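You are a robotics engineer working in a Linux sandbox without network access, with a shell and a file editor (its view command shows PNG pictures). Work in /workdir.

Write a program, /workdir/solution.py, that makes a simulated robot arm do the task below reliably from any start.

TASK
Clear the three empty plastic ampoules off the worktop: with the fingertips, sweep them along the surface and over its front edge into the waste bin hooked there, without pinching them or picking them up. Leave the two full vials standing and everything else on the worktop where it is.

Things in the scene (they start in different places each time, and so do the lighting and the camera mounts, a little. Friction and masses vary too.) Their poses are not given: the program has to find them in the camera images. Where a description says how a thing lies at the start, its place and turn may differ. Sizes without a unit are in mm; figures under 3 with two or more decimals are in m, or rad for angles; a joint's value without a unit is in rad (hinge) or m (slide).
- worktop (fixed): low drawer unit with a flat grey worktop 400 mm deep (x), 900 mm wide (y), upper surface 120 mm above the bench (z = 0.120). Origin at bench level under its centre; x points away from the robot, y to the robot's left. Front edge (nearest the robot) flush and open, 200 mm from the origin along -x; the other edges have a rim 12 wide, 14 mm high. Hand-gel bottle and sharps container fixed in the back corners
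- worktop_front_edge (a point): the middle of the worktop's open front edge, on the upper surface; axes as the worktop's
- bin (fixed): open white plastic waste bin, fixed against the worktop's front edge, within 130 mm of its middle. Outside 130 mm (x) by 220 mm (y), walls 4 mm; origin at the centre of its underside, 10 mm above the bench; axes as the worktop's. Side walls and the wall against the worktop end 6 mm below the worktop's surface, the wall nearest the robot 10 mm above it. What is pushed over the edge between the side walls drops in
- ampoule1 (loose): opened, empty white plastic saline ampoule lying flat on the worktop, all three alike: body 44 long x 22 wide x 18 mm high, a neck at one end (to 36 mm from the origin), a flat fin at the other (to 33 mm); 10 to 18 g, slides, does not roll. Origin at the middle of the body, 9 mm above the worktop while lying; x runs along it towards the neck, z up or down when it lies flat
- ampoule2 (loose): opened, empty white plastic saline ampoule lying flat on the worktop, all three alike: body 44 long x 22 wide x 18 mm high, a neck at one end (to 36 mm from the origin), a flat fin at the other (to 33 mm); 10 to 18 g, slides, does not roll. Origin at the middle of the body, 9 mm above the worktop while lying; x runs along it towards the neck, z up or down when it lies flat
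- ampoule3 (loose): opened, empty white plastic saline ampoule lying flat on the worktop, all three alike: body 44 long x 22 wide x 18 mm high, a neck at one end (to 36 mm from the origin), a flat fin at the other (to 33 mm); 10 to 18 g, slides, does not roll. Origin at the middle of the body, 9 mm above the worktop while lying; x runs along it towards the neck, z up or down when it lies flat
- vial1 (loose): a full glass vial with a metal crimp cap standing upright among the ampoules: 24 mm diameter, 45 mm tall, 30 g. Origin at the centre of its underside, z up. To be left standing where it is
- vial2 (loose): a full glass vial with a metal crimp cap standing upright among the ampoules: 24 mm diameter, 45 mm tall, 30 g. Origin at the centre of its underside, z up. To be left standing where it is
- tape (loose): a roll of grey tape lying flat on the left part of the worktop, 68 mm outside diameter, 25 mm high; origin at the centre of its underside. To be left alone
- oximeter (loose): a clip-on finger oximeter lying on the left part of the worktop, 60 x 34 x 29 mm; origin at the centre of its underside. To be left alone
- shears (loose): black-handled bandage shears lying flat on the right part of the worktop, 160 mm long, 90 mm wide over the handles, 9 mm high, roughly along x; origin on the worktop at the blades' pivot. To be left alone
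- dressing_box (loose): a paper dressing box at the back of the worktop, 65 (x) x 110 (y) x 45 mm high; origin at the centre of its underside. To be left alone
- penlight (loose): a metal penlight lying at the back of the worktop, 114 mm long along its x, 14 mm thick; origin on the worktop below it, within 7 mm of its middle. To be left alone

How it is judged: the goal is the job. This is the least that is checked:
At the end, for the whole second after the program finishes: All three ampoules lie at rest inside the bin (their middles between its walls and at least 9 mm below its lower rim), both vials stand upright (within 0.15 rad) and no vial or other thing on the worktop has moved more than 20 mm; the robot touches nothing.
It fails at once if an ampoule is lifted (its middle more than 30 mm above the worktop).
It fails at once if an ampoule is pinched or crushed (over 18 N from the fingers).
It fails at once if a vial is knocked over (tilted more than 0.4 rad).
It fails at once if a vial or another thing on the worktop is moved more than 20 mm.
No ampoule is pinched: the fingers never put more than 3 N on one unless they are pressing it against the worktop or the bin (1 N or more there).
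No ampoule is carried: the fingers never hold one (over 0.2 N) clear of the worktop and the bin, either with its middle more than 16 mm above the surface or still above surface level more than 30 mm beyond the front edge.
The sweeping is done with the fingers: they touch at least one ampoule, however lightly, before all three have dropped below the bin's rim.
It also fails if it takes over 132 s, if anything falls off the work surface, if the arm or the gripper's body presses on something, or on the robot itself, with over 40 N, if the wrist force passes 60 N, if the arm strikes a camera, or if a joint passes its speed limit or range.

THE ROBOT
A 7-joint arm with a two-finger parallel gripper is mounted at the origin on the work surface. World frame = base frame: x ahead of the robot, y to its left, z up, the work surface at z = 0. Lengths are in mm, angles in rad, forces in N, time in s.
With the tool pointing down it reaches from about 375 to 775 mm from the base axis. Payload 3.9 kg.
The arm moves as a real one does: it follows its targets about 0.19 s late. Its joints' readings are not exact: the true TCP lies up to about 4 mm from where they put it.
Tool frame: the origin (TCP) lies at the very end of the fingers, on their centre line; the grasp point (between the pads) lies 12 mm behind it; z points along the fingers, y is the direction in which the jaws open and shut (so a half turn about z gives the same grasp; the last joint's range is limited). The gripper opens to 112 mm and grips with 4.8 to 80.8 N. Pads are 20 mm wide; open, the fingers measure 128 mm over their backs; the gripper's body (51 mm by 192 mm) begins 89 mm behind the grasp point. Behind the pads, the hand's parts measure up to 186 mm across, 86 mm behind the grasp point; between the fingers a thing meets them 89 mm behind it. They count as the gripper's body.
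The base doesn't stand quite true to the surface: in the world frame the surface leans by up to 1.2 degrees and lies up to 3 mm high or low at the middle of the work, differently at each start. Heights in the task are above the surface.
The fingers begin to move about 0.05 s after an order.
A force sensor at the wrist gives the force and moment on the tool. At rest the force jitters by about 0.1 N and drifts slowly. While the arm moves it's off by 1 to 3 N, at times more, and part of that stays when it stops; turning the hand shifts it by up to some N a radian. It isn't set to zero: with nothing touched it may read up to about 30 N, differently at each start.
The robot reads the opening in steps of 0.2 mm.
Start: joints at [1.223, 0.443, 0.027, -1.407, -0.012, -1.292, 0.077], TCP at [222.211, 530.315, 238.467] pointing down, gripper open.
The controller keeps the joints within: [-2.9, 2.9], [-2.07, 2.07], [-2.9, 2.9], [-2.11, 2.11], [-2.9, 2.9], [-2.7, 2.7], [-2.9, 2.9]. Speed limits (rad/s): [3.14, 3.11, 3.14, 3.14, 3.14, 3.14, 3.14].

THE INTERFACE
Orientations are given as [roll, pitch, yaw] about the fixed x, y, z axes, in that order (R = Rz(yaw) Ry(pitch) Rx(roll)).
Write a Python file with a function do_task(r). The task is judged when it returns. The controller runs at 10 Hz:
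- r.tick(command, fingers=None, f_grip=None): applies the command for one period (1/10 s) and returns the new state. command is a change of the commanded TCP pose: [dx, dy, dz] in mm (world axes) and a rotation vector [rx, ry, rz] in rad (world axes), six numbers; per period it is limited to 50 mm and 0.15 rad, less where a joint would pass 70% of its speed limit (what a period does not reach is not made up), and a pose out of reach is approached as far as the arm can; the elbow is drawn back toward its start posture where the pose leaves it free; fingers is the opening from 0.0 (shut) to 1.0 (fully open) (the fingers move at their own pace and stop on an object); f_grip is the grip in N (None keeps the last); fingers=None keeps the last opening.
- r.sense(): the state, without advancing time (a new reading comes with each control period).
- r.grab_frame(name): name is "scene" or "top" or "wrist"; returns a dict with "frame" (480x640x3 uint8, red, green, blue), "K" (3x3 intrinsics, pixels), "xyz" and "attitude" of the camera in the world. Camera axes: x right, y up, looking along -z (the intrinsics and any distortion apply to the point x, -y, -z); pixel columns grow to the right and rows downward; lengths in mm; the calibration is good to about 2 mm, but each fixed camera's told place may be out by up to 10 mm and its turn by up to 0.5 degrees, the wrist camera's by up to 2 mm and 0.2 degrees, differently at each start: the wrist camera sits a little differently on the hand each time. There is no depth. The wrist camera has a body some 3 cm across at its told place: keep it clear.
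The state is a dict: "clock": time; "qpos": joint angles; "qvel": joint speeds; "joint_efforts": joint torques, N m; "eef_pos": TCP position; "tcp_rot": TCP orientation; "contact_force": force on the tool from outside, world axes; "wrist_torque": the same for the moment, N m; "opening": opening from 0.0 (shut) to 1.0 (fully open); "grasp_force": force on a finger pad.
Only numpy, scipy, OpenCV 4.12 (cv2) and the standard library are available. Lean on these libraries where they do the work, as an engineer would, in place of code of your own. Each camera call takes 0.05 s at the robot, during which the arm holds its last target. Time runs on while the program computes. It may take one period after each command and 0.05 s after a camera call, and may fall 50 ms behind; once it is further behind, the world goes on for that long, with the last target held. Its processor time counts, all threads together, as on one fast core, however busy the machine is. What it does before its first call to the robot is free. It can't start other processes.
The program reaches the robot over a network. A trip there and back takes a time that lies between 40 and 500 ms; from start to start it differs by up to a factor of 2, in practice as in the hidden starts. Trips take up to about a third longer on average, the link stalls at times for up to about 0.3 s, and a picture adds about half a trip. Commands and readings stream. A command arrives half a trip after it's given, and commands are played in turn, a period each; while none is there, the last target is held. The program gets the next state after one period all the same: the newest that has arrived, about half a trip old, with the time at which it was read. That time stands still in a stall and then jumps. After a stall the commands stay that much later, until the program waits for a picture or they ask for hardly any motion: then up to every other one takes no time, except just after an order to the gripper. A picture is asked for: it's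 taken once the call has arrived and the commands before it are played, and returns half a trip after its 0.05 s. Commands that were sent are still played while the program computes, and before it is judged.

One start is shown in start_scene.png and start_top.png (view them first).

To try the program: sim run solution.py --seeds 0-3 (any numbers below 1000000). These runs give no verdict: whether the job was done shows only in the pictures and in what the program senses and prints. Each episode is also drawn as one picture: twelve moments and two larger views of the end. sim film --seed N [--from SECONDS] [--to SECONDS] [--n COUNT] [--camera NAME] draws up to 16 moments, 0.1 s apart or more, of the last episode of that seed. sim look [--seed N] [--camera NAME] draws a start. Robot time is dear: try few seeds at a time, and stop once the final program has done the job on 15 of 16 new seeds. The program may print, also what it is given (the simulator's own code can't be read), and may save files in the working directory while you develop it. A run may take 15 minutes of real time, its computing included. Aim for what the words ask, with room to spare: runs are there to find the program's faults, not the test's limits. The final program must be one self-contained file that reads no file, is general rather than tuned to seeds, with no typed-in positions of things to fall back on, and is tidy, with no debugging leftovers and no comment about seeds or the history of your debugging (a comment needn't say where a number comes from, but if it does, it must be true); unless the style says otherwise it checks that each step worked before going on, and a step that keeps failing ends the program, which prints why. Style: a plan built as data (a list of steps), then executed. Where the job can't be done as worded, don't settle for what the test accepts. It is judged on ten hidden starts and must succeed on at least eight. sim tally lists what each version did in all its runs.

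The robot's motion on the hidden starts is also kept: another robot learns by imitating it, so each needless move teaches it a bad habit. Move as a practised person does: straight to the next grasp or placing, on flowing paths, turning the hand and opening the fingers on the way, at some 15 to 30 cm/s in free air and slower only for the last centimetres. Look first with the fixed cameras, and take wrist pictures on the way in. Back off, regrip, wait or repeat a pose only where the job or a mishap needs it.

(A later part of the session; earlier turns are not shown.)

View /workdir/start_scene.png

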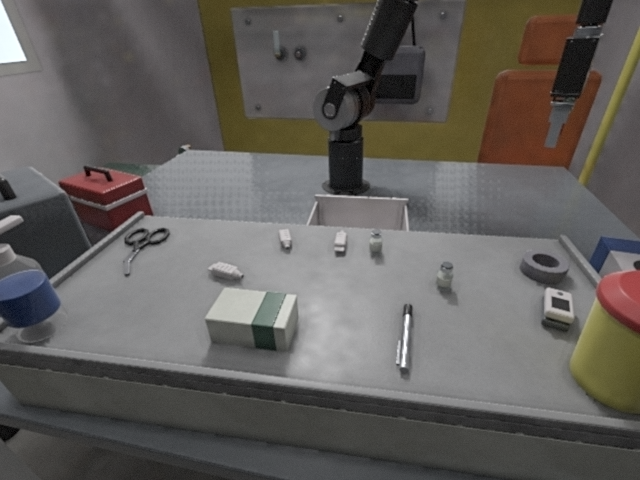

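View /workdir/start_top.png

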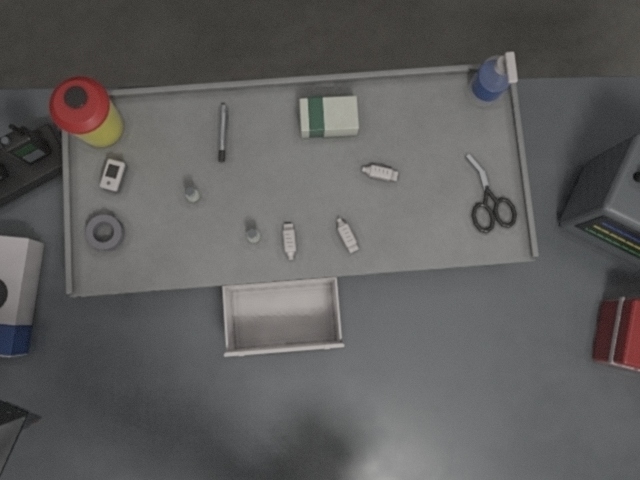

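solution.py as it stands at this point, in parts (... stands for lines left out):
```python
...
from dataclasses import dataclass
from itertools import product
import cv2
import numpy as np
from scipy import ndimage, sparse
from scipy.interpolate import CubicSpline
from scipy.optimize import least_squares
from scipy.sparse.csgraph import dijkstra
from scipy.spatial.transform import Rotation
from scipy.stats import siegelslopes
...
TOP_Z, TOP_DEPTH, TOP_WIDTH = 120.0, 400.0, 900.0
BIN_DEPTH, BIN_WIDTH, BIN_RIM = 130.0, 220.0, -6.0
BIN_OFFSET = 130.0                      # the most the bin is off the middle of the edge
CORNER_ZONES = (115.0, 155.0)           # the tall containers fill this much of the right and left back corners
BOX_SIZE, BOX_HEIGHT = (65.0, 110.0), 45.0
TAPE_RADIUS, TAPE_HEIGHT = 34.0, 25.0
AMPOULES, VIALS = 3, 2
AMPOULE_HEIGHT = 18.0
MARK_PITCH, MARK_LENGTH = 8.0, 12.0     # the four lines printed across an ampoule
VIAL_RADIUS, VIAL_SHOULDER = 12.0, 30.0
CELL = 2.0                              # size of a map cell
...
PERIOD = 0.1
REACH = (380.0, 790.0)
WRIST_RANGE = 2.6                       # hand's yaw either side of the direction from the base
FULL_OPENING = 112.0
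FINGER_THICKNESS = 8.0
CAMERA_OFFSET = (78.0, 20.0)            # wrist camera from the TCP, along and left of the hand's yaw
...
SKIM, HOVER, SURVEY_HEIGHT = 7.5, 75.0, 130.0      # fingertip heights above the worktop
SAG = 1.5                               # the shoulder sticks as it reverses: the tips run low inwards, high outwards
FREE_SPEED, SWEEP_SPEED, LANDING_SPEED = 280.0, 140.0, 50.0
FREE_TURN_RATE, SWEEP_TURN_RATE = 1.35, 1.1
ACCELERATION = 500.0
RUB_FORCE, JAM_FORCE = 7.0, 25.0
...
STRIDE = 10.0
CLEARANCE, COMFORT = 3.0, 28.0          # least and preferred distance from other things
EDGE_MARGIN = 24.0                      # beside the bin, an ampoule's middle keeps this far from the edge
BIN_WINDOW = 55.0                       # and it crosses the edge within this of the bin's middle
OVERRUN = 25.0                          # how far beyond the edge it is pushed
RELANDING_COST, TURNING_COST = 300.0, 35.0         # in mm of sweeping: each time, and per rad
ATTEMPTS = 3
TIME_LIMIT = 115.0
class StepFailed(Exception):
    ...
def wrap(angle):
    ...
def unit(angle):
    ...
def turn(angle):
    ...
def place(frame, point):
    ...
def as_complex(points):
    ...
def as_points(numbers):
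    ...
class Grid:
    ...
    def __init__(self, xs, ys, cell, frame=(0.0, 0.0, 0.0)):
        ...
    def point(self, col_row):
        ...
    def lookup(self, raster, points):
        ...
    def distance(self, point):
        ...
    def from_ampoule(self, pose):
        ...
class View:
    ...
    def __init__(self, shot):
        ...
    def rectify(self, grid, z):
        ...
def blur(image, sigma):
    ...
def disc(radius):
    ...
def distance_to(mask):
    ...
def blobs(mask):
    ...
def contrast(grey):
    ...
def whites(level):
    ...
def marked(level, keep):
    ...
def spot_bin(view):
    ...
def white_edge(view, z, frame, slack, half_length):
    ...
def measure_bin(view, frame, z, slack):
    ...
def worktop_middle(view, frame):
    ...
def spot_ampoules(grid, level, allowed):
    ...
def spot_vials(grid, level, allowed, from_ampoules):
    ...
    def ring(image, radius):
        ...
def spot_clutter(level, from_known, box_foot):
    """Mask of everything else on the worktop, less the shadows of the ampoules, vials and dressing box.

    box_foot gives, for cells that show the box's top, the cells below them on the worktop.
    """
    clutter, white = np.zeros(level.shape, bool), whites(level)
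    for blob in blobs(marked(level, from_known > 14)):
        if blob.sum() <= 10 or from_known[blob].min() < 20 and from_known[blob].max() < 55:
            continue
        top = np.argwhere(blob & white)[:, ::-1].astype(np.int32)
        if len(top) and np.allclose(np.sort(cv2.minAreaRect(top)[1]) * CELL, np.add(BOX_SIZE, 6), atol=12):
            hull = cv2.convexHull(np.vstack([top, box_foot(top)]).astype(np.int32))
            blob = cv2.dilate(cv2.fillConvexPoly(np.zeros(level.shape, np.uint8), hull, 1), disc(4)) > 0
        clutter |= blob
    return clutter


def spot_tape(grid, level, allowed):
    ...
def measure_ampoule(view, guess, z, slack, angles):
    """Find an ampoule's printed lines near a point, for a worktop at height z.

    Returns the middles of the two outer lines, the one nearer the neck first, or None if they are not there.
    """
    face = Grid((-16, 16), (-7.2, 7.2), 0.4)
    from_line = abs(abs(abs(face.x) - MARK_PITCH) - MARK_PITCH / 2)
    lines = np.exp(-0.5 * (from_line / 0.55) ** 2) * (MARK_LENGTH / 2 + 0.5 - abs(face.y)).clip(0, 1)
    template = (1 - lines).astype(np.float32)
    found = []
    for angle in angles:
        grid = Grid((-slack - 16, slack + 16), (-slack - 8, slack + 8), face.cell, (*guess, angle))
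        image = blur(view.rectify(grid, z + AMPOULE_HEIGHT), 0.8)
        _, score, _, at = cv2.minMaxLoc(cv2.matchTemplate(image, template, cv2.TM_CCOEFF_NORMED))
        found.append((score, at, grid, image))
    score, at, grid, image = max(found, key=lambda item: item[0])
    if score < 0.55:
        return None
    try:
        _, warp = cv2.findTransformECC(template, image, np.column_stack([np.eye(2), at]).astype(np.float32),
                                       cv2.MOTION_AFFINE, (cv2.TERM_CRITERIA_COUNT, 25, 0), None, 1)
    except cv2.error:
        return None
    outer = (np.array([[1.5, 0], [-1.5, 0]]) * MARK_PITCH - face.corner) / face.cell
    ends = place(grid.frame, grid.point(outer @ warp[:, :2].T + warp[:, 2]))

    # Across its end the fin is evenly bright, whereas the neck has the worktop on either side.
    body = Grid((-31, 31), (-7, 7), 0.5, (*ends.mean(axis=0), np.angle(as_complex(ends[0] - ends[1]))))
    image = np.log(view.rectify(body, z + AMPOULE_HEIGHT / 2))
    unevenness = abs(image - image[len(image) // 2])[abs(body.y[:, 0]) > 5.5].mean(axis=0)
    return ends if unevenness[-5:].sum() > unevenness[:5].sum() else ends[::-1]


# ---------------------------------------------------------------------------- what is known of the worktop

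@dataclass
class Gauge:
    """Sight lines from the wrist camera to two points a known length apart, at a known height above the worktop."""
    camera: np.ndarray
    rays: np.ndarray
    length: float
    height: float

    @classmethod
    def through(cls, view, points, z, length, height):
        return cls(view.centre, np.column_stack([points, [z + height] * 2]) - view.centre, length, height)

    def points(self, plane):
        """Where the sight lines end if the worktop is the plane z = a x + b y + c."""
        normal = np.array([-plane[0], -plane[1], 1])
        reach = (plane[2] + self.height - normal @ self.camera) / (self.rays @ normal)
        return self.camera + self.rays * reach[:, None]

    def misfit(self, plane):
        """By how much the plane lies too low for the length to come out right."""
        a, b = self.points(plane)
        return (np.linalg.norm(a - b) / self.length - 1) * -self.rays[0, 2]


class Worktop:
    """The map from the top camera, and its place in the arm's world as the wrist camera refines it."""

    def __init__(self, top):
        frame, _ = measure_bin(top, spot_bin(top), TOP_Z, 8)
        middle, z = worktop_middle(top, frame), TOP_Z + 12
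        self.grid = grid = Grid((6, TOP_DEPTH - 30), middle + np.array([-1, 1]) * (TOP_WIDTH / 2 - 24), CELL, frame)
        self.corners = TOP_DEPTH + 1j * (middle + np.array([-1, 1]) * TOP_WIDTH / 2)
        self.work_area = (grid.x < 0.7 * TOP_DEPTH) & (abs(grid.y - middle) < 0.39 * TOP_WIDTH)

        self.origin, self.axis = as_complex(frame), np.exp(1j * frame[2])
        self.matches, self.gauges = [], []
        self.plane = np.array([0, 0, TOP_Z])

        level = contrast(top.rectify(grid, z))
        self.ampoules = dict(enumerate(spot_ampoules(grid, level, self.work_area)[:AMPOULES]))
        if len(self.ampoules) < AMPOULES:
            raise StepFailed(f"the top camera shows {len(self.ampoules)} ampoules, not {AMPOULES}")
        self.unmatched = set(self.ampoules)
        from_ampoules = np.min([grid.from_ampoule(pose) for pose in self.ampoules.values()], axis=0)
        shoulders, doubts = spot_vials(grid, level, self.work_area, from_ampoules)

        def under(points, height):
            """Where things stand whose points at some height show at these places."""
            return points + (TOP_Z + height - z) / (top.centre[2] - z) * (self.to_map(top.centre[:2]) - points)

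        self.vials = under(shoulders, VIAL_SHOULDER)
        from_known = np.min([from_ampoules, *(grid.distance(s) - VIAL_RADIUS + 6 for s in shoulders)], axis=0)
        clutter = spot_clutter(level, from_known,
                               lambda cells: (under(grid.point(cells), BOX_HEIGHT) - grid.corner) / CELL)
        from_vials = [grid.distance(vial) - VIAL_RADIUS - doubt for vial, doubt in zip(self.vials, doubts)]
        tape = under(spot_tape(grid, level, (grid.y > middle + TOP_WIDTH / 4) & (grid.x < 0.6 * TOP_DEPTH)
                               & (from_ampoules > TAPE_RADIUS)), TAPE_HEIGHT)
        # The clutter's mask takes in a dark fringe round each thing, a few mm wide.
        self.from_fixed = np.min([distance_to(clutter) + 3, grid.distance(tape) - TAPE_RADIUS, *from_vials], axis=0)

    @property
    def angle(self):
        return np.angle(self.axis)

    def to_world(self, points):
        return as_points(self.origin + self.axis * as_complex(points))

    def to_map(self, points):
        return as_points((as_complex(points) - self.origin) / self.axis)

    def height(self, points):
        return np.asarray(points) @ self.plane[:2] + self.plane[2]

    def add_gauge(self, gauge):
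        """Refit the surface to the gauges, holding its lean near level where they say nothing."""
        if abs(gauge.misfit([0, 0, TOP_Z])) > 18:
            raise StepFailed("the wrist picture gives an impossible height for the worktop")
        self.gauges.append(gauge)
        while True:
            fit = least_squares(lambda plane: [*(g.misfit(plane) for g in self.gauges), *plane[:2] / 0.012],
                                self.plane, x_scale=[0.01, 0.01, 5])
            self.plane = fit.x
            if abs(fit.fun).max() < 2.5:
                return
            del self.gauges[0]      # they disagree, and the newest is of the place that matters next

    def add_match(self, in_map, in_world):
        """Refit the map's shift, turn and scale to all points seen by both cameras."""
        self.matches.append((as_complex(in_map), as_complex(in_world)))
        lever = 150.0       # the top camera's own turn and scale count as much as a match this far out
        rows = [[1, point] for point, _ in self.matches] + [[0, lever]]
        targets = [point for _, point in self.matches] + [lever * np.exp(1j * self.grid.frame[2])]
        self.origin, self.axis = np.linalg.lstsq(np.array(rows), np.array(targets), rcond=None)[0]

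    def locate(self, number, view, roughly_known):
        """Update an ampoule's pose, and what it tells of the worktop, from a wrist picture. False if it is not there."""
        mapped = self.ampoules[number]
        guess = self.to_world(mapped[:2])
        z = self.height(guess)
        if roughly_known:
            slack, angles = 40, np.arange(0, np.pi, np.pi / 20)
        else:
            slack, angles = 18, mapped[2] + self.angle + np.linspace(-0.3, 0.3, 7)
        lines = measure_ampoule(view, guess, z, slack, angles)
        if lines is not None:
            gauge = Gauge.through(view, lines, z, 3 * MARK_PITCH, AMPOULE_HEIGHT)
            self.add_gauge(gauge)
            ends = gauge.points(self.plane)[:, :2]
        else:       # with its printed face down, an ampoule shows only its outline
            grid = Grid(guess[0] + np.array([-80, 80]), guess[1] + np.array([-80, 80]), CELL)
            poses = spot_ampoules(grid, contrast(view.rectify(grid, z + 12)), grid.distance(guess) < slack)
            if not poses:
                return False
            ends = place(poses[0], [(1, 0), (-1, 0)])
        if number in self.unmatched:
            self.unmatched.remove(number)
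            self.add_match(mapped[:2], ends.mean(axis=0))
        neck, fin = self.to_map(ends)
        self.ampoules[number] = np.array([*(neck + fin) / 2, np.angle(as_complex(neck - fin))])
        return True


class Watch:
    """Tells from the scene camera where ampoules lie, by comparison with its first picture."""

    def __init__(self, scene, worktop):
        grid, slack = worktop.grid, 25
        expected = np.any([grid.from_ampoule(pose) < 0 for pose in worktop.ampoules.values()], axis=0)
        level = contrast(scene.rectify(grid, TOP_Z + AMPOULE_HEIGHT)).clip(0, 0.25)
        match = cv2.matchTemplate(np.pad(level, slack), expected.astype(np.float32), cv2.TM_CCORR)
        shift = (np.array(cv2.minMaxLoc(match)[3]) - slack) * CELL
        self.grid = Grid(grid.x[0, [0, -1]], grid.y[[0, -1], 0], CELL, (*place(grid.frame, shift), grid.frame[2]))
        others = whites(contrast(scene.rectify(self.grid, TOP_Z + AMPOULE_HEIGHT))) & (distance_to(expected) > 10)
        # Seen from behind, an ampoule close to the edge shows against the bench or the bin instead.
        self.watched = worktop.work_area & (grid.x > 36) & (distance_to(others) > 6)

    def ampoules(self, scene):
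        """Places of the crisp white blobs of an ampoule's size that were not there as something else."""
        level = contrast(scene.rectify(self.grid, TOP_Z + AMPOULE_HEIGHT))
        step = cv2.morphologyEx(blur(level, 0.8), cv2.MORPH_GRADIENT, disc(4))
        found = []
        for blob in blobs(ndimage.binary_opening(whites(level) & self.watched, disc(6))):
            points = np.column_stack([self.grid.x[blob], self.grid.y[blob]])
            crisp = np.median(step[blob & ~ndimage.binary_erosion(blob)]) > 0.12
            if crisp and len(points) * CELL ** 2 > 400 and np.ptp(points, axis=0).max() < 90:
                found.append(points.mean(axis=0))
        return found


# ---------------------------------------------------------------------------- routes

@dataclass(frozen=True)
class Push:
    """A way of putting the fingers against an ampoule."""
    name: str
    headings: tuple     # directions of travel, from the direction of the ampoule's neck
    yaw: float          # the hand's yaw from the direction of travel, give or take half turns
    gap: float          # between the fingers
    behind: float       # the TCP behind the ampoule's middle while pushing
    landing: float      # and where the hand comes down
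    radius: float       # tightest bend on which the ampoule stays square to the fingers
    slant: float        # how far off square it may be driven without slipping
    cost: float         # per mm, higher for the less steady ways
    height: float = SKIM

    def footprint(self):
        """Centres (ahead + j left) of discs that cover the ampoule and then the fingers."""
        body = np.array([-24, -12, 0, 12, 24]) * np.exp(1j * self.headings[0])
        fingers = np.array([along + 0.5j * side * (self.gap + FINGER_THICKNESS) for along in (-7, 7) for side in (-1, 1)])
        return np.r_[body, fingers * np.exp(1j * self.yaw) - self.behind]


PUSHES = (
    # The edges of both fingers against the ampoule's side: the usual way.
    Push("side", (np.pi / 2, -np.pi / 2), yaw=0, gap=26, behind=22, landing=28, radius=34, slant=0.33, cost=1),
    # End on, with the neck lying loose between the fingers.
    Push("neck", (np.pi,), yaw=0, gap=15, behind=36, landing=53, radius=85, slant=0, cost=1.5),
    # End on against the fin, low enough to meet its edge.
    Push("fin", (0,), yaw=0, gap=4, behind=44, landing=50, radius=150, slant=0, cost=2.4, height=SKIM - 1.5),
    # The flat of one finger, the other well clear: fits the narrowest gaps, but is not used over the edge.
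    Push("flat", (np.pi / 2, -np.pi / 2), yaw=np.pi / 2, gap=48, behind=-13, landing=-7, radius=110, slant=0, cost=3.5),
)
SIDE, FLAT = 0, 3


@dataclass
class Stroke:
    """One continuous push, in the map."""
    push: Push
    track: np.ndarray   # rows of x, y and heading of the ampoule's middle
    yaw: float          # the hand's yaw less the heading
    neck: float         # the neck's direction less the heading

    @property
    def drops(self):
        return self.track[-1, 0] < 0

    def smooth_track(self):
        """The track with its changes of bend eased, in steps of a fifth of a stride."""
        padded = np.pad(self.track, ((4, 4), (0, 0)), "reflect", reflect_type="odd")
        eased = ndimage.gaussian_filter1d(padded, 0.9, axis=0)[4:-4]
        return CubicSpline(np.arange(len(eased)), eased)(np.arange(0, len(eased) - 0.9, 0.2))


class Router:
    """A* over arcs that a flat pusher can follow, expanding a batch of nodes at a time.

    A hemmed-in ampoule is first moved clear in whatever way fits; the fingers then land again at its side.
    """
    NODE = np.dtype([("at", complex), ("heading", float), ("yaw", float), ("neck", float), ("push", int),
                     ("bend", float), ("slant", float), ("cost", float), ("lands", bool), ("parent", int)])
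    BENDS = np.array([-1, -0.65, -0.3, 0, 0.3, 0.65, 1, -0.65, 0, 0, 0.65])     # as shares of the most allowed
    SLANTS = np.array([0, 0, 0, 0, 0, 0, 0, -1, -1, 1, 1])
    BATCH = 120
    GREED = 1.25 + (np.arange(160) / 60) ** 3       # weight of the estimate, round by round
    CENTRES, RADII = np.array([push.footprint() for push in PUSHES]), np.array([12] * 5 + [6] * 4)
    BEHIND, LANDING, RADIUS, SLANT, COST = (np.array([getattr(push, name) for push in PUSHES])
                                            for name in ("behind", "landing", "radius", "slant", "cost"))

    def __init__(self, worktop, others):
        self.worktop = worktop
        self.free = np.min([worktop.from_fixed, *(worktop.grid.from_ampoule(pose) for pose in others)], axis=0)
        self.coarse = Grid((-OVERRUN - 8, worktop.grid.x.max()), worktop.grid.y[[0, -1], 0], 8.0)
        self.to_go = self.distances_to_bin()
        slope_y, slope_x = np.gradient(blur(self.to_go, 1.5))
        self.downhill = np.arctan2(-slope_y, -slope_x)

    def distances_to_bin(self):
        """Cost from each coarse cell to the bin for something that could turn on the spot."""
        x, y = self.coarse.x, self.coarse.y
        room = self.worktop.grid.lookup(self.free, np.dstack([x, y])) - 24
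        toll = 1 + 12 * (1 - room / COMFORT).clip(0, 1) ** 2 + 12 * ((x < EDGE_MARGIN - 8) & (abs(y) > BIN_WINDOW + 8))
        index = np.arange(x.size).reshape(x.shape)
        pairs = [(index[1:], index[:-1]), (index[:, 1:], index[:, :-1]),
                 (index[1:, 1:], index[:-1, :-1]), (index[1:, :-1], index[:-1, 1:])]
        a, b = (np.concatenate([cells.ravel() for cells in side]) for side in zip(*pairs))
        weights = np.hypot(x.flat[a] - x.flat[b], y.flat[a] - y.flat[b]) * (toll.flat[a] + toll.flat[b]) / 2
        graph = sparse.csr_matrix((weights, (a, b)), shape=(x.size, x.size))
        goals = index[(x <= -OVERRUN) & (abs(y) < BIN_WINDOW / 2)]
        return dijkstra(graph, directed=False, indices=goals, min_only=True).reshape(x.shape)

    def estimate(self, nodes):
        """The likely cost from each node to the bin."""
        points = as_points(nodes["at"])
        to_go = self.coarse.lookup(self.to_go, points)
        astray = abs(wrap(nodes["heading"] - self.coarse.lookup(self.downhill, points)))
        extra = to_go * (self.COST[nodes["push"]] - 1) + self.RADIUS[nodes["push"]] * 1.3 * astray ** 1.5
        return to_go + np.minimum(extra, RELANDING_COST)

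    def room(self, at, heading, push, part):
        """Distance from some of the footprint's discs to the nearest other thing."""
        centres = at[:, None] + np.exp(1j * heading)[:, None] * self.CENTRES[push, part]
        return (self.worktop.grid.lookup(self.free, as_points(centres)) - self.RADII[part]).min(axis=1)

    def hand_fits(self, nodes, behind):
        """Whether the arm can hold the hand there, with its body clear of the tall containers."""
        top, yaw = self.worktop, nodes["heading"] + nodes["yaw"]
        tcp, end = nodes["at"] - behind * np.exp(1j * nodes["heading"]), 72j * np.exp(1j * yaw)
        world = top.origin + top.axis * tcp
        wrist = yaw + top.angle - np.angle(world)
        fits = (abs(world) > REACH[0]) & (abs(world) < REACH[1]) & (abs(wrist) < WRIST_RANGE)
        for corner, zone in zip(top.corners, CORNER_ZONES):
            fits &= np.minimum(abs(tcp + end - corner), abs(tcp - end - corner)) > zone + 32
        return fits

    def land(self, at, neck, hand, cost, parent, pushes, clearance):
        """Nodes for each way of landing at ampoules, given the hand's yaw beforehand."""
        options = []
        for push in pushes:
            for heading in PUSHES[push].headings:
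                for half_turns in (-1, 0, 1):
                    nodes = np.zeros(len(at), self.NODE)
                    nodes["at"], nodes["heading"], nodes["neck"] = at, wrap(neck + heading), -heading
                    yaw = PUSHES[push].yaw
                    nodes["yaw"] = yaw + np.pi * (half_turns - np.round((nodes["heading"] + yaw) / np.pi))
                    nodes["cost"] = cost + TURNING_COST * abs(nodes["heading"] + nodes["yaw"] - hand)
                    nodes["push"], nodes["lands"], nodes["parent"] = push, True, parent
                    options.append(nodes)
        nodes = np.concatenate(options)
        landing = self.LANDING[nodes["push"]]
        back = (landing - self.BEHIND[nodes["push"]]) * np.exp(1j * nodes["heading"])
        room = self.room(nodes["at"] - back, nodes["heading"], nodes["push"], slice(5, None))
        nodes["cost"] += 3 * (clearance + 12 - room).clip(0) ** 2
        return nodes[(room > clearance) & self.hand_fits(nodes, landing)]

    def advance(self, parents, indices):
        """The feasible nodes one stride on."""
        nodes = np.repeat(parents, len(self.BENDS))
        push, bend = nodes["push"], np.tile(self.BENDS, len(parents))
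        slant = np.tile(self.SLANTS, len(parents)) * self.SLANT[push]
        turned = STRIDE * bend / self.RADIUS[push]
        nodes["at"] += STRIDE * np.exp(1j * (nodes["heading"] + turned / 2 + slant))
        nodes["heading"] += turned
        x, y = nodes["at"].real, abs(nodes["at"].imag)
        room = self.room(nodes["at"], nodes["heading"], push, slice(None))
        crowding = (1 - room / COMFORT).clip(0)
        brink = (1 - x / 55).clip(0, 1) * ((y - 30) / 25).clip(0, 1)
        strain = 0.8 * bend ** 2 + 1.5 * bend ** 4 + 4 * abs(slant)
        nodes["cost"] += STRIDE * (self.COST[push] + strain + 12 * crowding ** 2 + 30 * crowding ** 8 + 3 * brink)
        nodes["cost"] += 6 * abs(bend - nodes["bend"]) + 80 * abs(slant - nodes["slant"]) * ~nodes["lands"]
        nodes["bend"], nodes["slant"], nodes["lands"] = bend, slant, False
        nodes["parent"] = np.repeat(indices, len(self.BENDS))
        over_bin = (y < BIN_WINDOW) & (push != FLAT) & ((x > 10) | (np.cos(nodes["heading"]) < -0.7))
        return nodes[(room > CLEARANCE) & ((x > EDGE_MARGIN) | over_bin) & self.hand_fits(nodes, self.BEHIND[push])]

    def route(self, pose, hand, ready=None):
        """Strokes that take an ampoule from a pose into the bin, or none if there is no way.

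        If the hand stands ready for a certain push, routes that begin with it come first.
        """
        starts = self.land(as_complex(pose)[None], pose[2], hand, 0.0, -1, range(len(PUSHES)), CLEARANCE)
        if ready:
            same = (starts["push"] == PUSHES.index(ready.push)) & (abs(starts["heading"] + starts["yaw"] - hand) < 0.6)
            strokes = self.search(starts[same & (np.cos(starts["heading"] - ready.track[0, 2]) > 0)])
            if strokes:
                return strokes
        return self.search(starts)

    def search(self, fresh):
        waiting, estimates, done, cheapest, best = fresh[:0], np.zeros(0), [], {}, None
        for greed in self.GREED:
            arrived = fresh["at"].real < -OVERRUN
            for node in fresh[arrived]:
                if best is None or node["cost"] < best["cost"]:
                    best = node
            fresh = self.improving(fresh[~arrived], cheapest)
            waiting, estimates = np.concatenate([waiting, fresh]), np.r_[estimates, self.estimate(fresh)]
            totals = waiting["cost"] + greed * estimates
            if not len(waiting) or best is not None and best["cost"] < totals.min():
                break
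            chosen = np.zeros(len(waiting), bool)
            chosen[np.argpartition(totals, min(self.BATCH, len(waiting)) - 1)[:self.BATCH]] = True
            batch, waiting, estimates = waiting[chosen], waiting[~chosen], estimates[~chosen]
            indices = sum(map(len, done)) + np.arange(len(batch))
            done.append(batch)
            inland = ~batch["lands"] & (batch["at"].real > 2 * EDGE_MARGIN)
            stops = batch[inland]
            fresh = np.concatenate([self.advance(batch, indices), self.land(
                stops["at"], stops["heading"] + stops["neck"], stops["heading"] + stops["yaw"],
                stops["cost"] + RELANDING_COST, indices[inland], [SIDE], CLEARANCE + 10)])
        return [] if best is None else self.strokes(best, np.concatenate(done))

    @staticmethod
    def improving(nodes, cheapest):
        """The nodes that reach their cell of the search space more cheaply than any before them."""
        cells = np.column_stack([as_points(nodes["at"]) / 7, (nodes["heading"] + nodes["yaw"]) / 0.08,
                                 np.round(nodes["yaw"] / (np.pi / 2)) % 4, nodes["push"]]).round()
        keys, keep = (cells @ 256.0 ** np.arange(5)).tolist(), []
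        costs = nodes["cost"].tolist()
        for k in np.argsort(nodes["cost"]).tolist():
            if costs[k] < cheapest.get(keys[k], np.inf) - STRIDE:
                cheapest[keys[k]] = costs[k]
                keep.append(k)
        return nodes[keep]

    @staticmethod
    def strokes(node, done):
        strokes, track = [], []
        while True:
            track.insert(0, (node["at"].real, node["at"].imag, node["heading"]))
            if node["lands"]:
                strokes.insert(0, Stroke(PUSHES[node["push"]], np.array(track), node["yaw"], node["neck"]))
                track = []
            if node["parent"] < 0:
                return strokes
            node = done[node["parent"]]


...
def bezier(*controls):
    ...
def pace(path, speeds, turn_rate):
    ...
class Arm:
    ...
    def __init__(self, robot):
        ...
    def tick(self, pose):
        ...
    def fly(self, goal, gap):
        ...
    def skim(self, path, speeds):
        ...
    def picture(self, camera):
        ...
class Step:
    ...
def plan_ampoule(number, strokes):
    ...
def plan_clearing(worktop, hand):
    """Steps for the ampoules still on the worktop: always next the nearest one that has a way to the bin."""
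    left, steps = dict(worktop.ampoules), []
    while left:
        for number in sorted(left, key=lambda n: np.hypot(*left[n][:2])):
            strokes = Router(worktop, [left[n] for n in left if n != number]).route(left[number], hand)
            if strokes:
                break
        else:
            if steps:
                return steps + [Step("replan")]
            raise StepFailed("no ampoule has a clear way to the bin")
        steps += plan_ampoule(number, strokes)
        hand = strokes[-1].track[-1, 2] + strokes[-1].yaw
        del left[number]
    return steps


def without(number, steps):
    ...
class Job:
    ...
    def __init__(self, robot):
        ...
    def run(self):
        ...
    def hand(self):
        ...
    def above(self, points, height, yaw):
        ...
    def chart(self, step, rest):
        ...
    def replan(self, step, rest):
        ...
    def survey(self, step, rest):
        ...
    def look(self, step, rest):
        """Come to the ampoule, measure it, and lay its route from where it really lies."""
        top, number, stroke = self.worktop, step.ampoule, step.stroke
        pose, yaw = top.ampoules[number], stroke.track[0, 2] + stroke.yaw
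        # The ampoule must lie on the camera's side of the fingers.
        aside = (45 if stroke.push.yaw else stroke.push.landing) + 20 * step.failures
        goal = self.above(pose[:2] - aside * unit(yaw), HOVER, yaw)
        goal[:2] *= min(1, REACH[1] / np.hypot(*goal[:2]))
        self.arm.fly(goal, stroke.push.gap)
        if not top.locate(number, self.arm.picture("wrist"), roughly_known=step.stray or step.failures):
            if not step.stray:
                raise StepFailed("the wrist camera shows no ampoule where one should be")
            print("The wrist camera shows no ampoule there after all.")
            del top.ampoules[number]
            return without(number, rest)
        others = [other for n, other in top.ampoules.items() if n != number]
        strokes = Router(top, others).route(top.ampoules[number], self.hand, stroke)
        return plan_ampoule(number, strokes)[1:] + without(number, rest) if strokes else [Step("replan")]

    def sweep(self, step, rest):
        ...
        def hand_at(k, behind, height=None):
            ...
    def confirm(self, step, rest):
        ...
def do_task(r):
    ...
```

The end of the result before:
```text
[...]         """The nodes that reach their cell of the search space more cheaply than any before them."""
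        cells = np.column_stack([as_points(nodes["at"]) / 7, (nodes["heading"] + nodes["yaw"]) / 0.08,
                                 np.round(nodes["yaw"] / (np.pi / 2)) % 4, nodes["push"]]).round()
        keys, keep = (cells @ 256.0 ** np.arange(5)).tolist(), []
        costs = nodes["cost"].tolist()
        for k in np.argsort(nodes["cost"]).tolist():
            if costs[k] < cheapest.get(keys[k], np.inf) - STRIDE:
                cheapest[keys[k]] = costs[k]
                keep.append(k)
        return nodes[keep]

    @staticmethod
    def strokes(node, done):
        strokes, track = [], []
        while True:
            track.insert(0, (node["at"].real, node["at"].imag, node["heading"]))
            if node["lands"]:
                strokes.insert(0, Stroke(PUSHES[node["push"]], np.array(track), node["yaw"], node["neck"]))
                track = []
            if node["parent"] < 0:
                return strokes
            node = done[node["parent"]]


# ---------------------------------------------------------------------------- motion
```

```bash
cd /workdir; python3 - <<'E'
import re
s=open('solution.py').read()
def rep(a,b):
    global s
    assert a in s,a
    s=s.replace(a,b)
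rep("self.vials = under","vials = under"); rep("zip(self.vials, doubts)","zip(vials, doubts)")
# 'top' now only ever means the top camera
a=s.index("class Router"); head,tail=s[:a],s[a:]
tail=re.sub(r'(?<![\w"])top\.(?=\w)','worktop.',tail)
tail=re.sub(r'\btop((?:, \w+)*) = self\.worktop',r'worktop\1 = self.worktop',tail)
tail=tail.replace("Router(top,","Router(worktop,")
s=head+tail
rep("        top = np.argwhere(blob & white)","        lid = np.argwhere(blob & white)")
rep("if len(top) and np.allclose(np.sort(cv2.minAreaRect(top)[1])","if len(lid) and np.allclose(np.sort(cv2.minAreaRect(lid)[1])")
rep("np.vstack([top, box_foot(top)])","np.vstack([lid, box_foot(lid)])")
rep('''    name: str
''','')
for n in ("side","neck","fin","flat"): rep('Push("%s", '%n,'Push(')
rep("    # The edges of both fingers","    # Side: the edges of both fingers")
rep("    # End on, with the neck","    # Neck: end on, with the neck"); rep("    # End on against the fin","    # Fin: end on against the fin")
rep("    # The flat of one finger, the other well clear: fits the narrowest gaps, but is not used over the edge.","    # Flat: the pad of one finger, the other well clear. Fits the narrowest gaps; not used over the edge.")
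rep("against the ampoule's side: the usual way.","against the ampoule's side. The usual way.")
rep("    def search(self, fresh):\n",'    def search(self, fresh):\n        """Strokes of the cheapest route found from these landings; the search grows greedier as it goes on."""\n')
rep("    def strokes(node, done):\n",'    def strokes(node, done):\n        """Trace a node back to its start, cutting the route at each landing."""\n')
open('solution.py','w').write(s)
E
grep -nw top solution.py | grep -v '"""' | tail -22; awk 'length>122{print FNR": "length}' solution.py; md5sum solution.py; sim run solution.py --seeds 1000-1005
```

```text
3:The top camera gives a map of the worktop. Each ampoule gets a route to the bin that a flat
193:        raise StepFailed("the top camera shows no bin")
278:            raise StepFailed(f"the top camera shows {len(vials)} vials, not {VIALS}")
288:    box_foot gives, for cells that show the box's top, the cells below them on the worktop.
374:    def __init__(self, top):
375:        frame, _ = measure_bin(top, spot_bin(top), TOP_Z, 8)
376:        middle, z = worktop_middle(top, frame), TOP_Z + 12
385:        level = contrast(top.rectify(grid, z))
388:            raise StepFailed(f"the top camera shows {len(self.ampoules)} ampoules, not {AMPOULES}")
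395:            return points + (TOP_Z + height - z) / (top.centre[2] - z) * (self.to_map(top.centre[:2]) - points)
436:        lever = 150.0       # the top camera's own turn and scale count as much as a match this far out
863:        top, scene = (View(self.robot.grab_frame(camera)) for camera in ("top", "scene"))
864:        self.worktop = Worktop(top)
80c08b9dc7e0fa2801ecb1e192e982de  solution.py
seed 1000: ran (31.66 s, 0.47 s of it while the program computed)
  peaks (forces smoothed over 0.04 s; joint_speed as a share of its limit): {'wrist_N': 1.02, 'joint_speed': 0.44}
  printed:
    All three ampoules were swept over the edge at the bin.
seed 1001: ran (26.1 s, 0.43 s of it while the program computed)
  peaks (forces smoothed over 0.04 s; joint_speed as a share of its limit): {'wrist_N': 1.68, 'joint_speed': 0.47}
  printed:
    All three ampoules were swept over the edge at the bin.
seed 1002: ran (30.91 s, 0.3 s of it while the program computed)
  peaks (forces smoothed over 0.04 s; joint_speed as a share of its limit): {'wrist_N': 1.0, 'joint_speed': 0.39}
  printed:
    All three ampoules were swept over the edge at the bin.
seed 1003: ran (25.7 s, 0.5 s of it while the program computed)
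  peaks (forces smoothed over 0.04 s; joint_speed as a share of its limit): {'wrist_N': 0.91, 'joint_speed': 0.37}
  printed:
    All three ampoules were swept over the edge at the bin.
seed 1004: ran (30.71 s, 0.67 s of it while the program computed)
  peaks (forces smoothed over 0.04 s; joint_speed as a share of its limit): {'wrist_N': 1.05, 'joint_speed': 0.41}
  printed:
    All three ampoules were swept over the edge at the bin.
seed 1005: ran (28.24 s, 0.51 s of it while the program computed)
  peaks (forces smoothed over 0.04 s; joint_speed as a share of its limit): {'wrist_N': 0.96, 'joint_speed': 0.36}
  printed:
    All three ampoules were swept over the edge at the bin.
seed 1000 drawn, picture: /workdir/pics/film_24_1000.png
seed 1001 drawn, picture: /workdir/pics/film_24_1001.png
seed 1002 drawn, picture: /workdir/pics/film_24_1002.png
seed 1003 drawn, picture: /workdir/pics/film_24_1003.png
seed 1004 drawn, picture: /workdir/pics/film_24_1004.png
seed 1005 drawn, picture: /workdir/pics/film_24_1005.png
6 run
```

```bash
cd /workdir && md5sum solution.py && ls pics | tail -20 && python3 -c "
import cv2,numpy as np
ims=[cv2.imread(f'pics/film_24_{s}.png') for s in range(1000,1006)]
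print(ims[0].shape)
ims=[i[675:] for i in ims]
cv2.imwrite('/tmp/e1.png',np.vstack(ims[:3]));cv2.imwrite('/tmp/e2.png',np.vstack(ims[3:]))
"
```

View /tmp/e1.png

View /tmp/e2.png

```text
80c08b9dc7e0fa2801ecb1e192e982de  solution.py
film_24_1003.png
film_24_1004.png
film_24_1005.png
film_3_0.png
film_4_0.png
film_5_26.png
film_6_26.png
look_1.png
look_10.png
look_11.png
look_12.png
look_13.png
look_2.png
look_3.png
look_4.png
look_5.png
look_6.png
look_7.png
look_8.png
look_9.png
(1125, 1200, 3)
```

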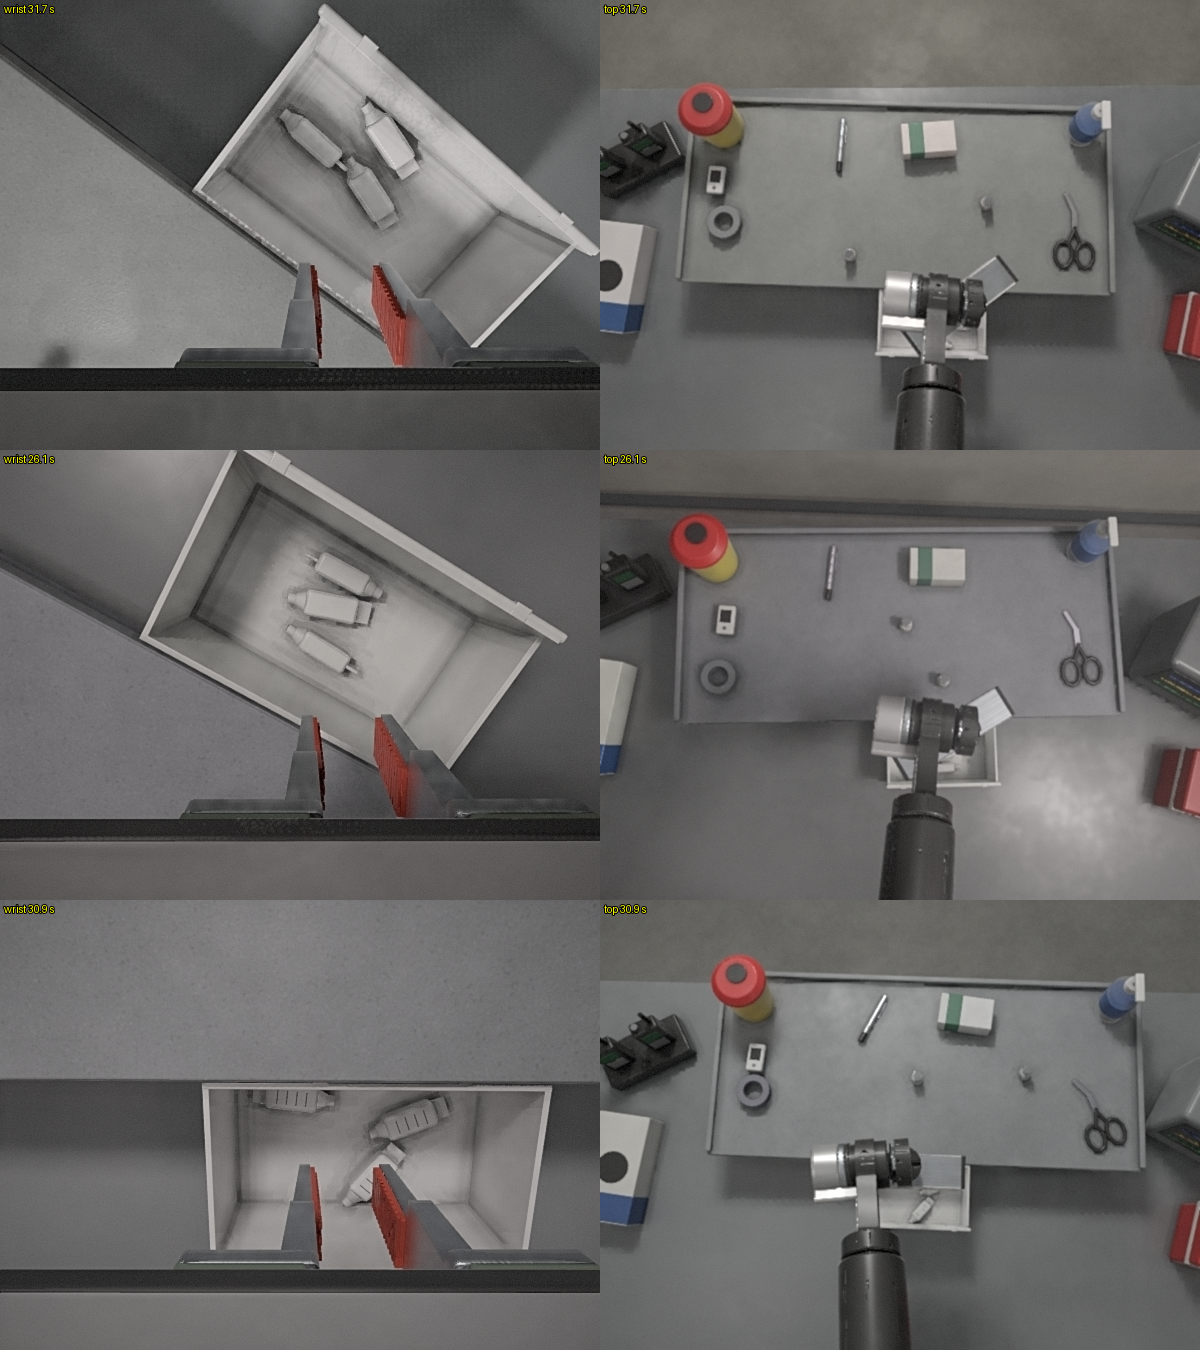

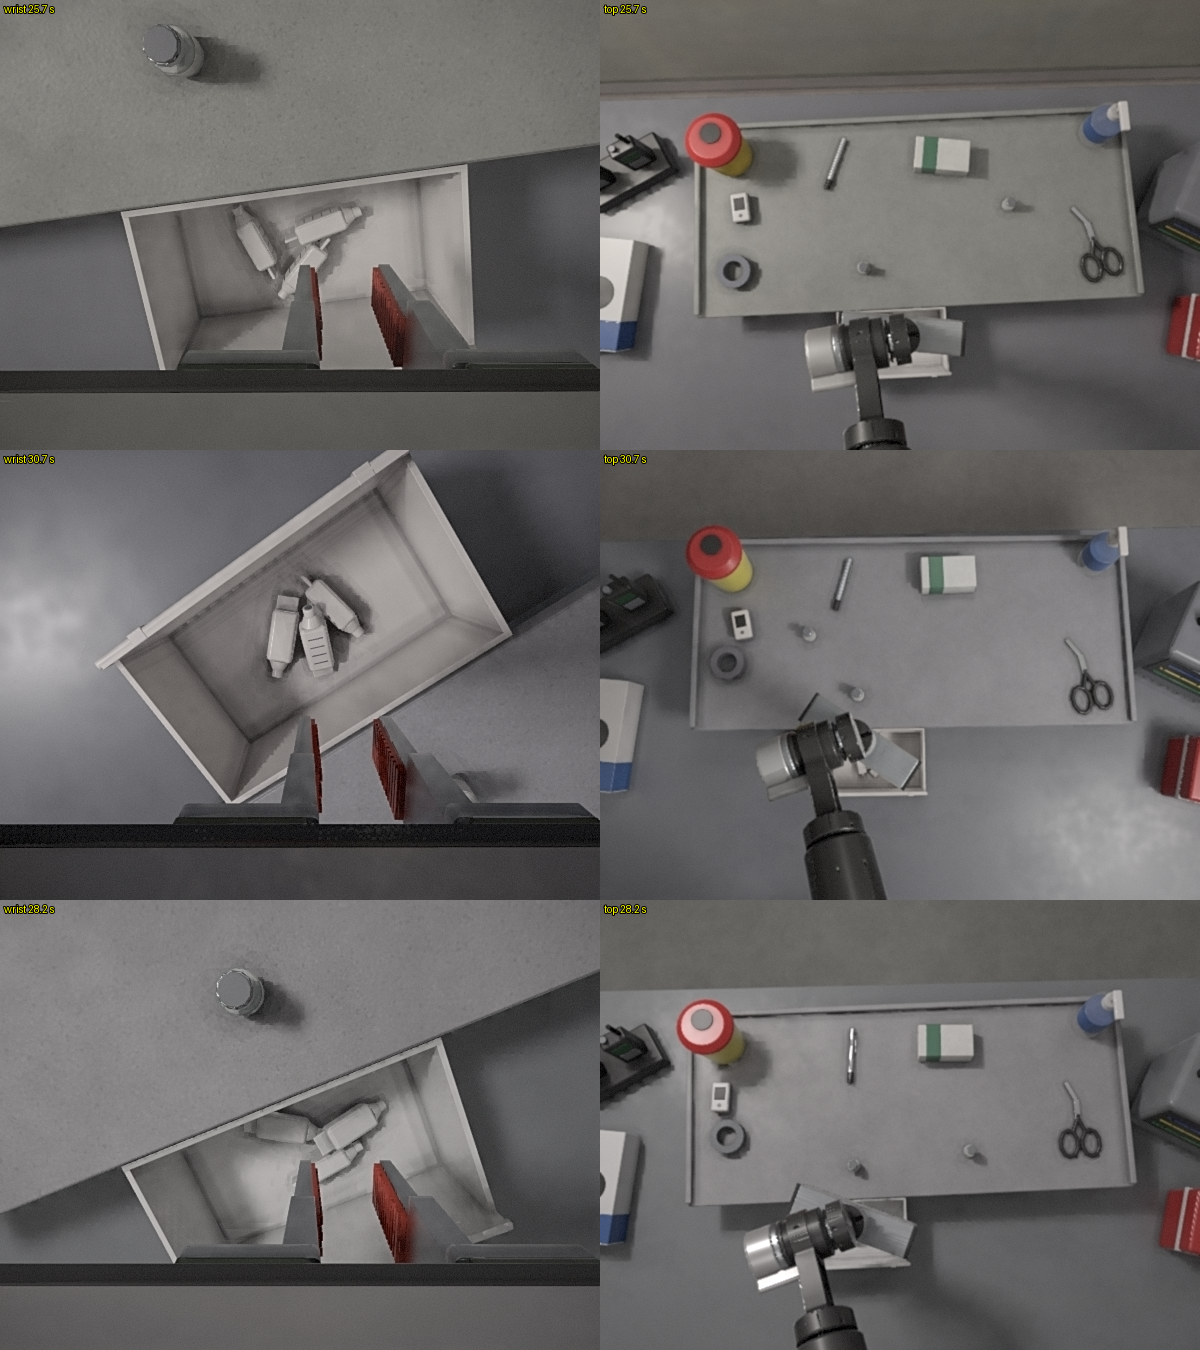

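```bash
cd /workdir && sim run solution.py --seeds 1006-1010
```

```text
seed 1006: ran (27.9 s, 0.48 s of it while the program computed)
  peaks (forces smoothed over 0.04 s; joint_speed as a share of its limit): {'wrist_N': 0.93, 'joint_speed': 0.36}
  printed:
    All three ampoules were swept over the edge at the bin.
seed 1007: ran (25.82 s, 0.33 s of it while the program computed)
  peaks (forces smoothed over 0.04 s; joint_speed as a share of its limit): {'wrist_N': 0.94, 'joint_speed': 0.37}
  printed:
    All three ampoules were swept over the edge at the bin.
seed 1008: ran (29.81 s, 0.39 s of it while the program computed)
  peaks (forces smoothed over 0.04 s; joint_speed as a share of its limit): {'wrist_N': 1.01, 'joint_speed': 0.45}
  printed:
    All three ampoules were swept over the edge at the bin.
seed 1009: ran (29.0 s, 0.28 s of it while the program computed)
  peaks (forces smoothed over 0.04 s; joint_speed as a share of its limit): {'wrist_N': 0.94, 'joint_speed': 0.37}
  printed:
    All three ampoules were swept over the edge at the bin.
seed 1010: ran (29.03 s, 0.5 s of it while the program computed)
  peaks (forces smoothed over 0.04 s; joint_speed as a share of its limit): {'wrist_N': 0.91, 'joint_speed': 0.36}
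  printed:
    All three ampoules were swept over the edge at the bin.
seed 1006 drawn, picture: /workdir/pics/film_29_1006.png
seed 1007 drawn, picture: /workdir/pics/film_29_1007.png
seed 1008 drawn, picture: /workdir/pics/film_29_1008.png
seed 1009 drawn, picture: /workdir/pics/film_29_1009.png
seed 1010 drawn, picture: /workdir/pics/film_29_1010.png
5 run
```

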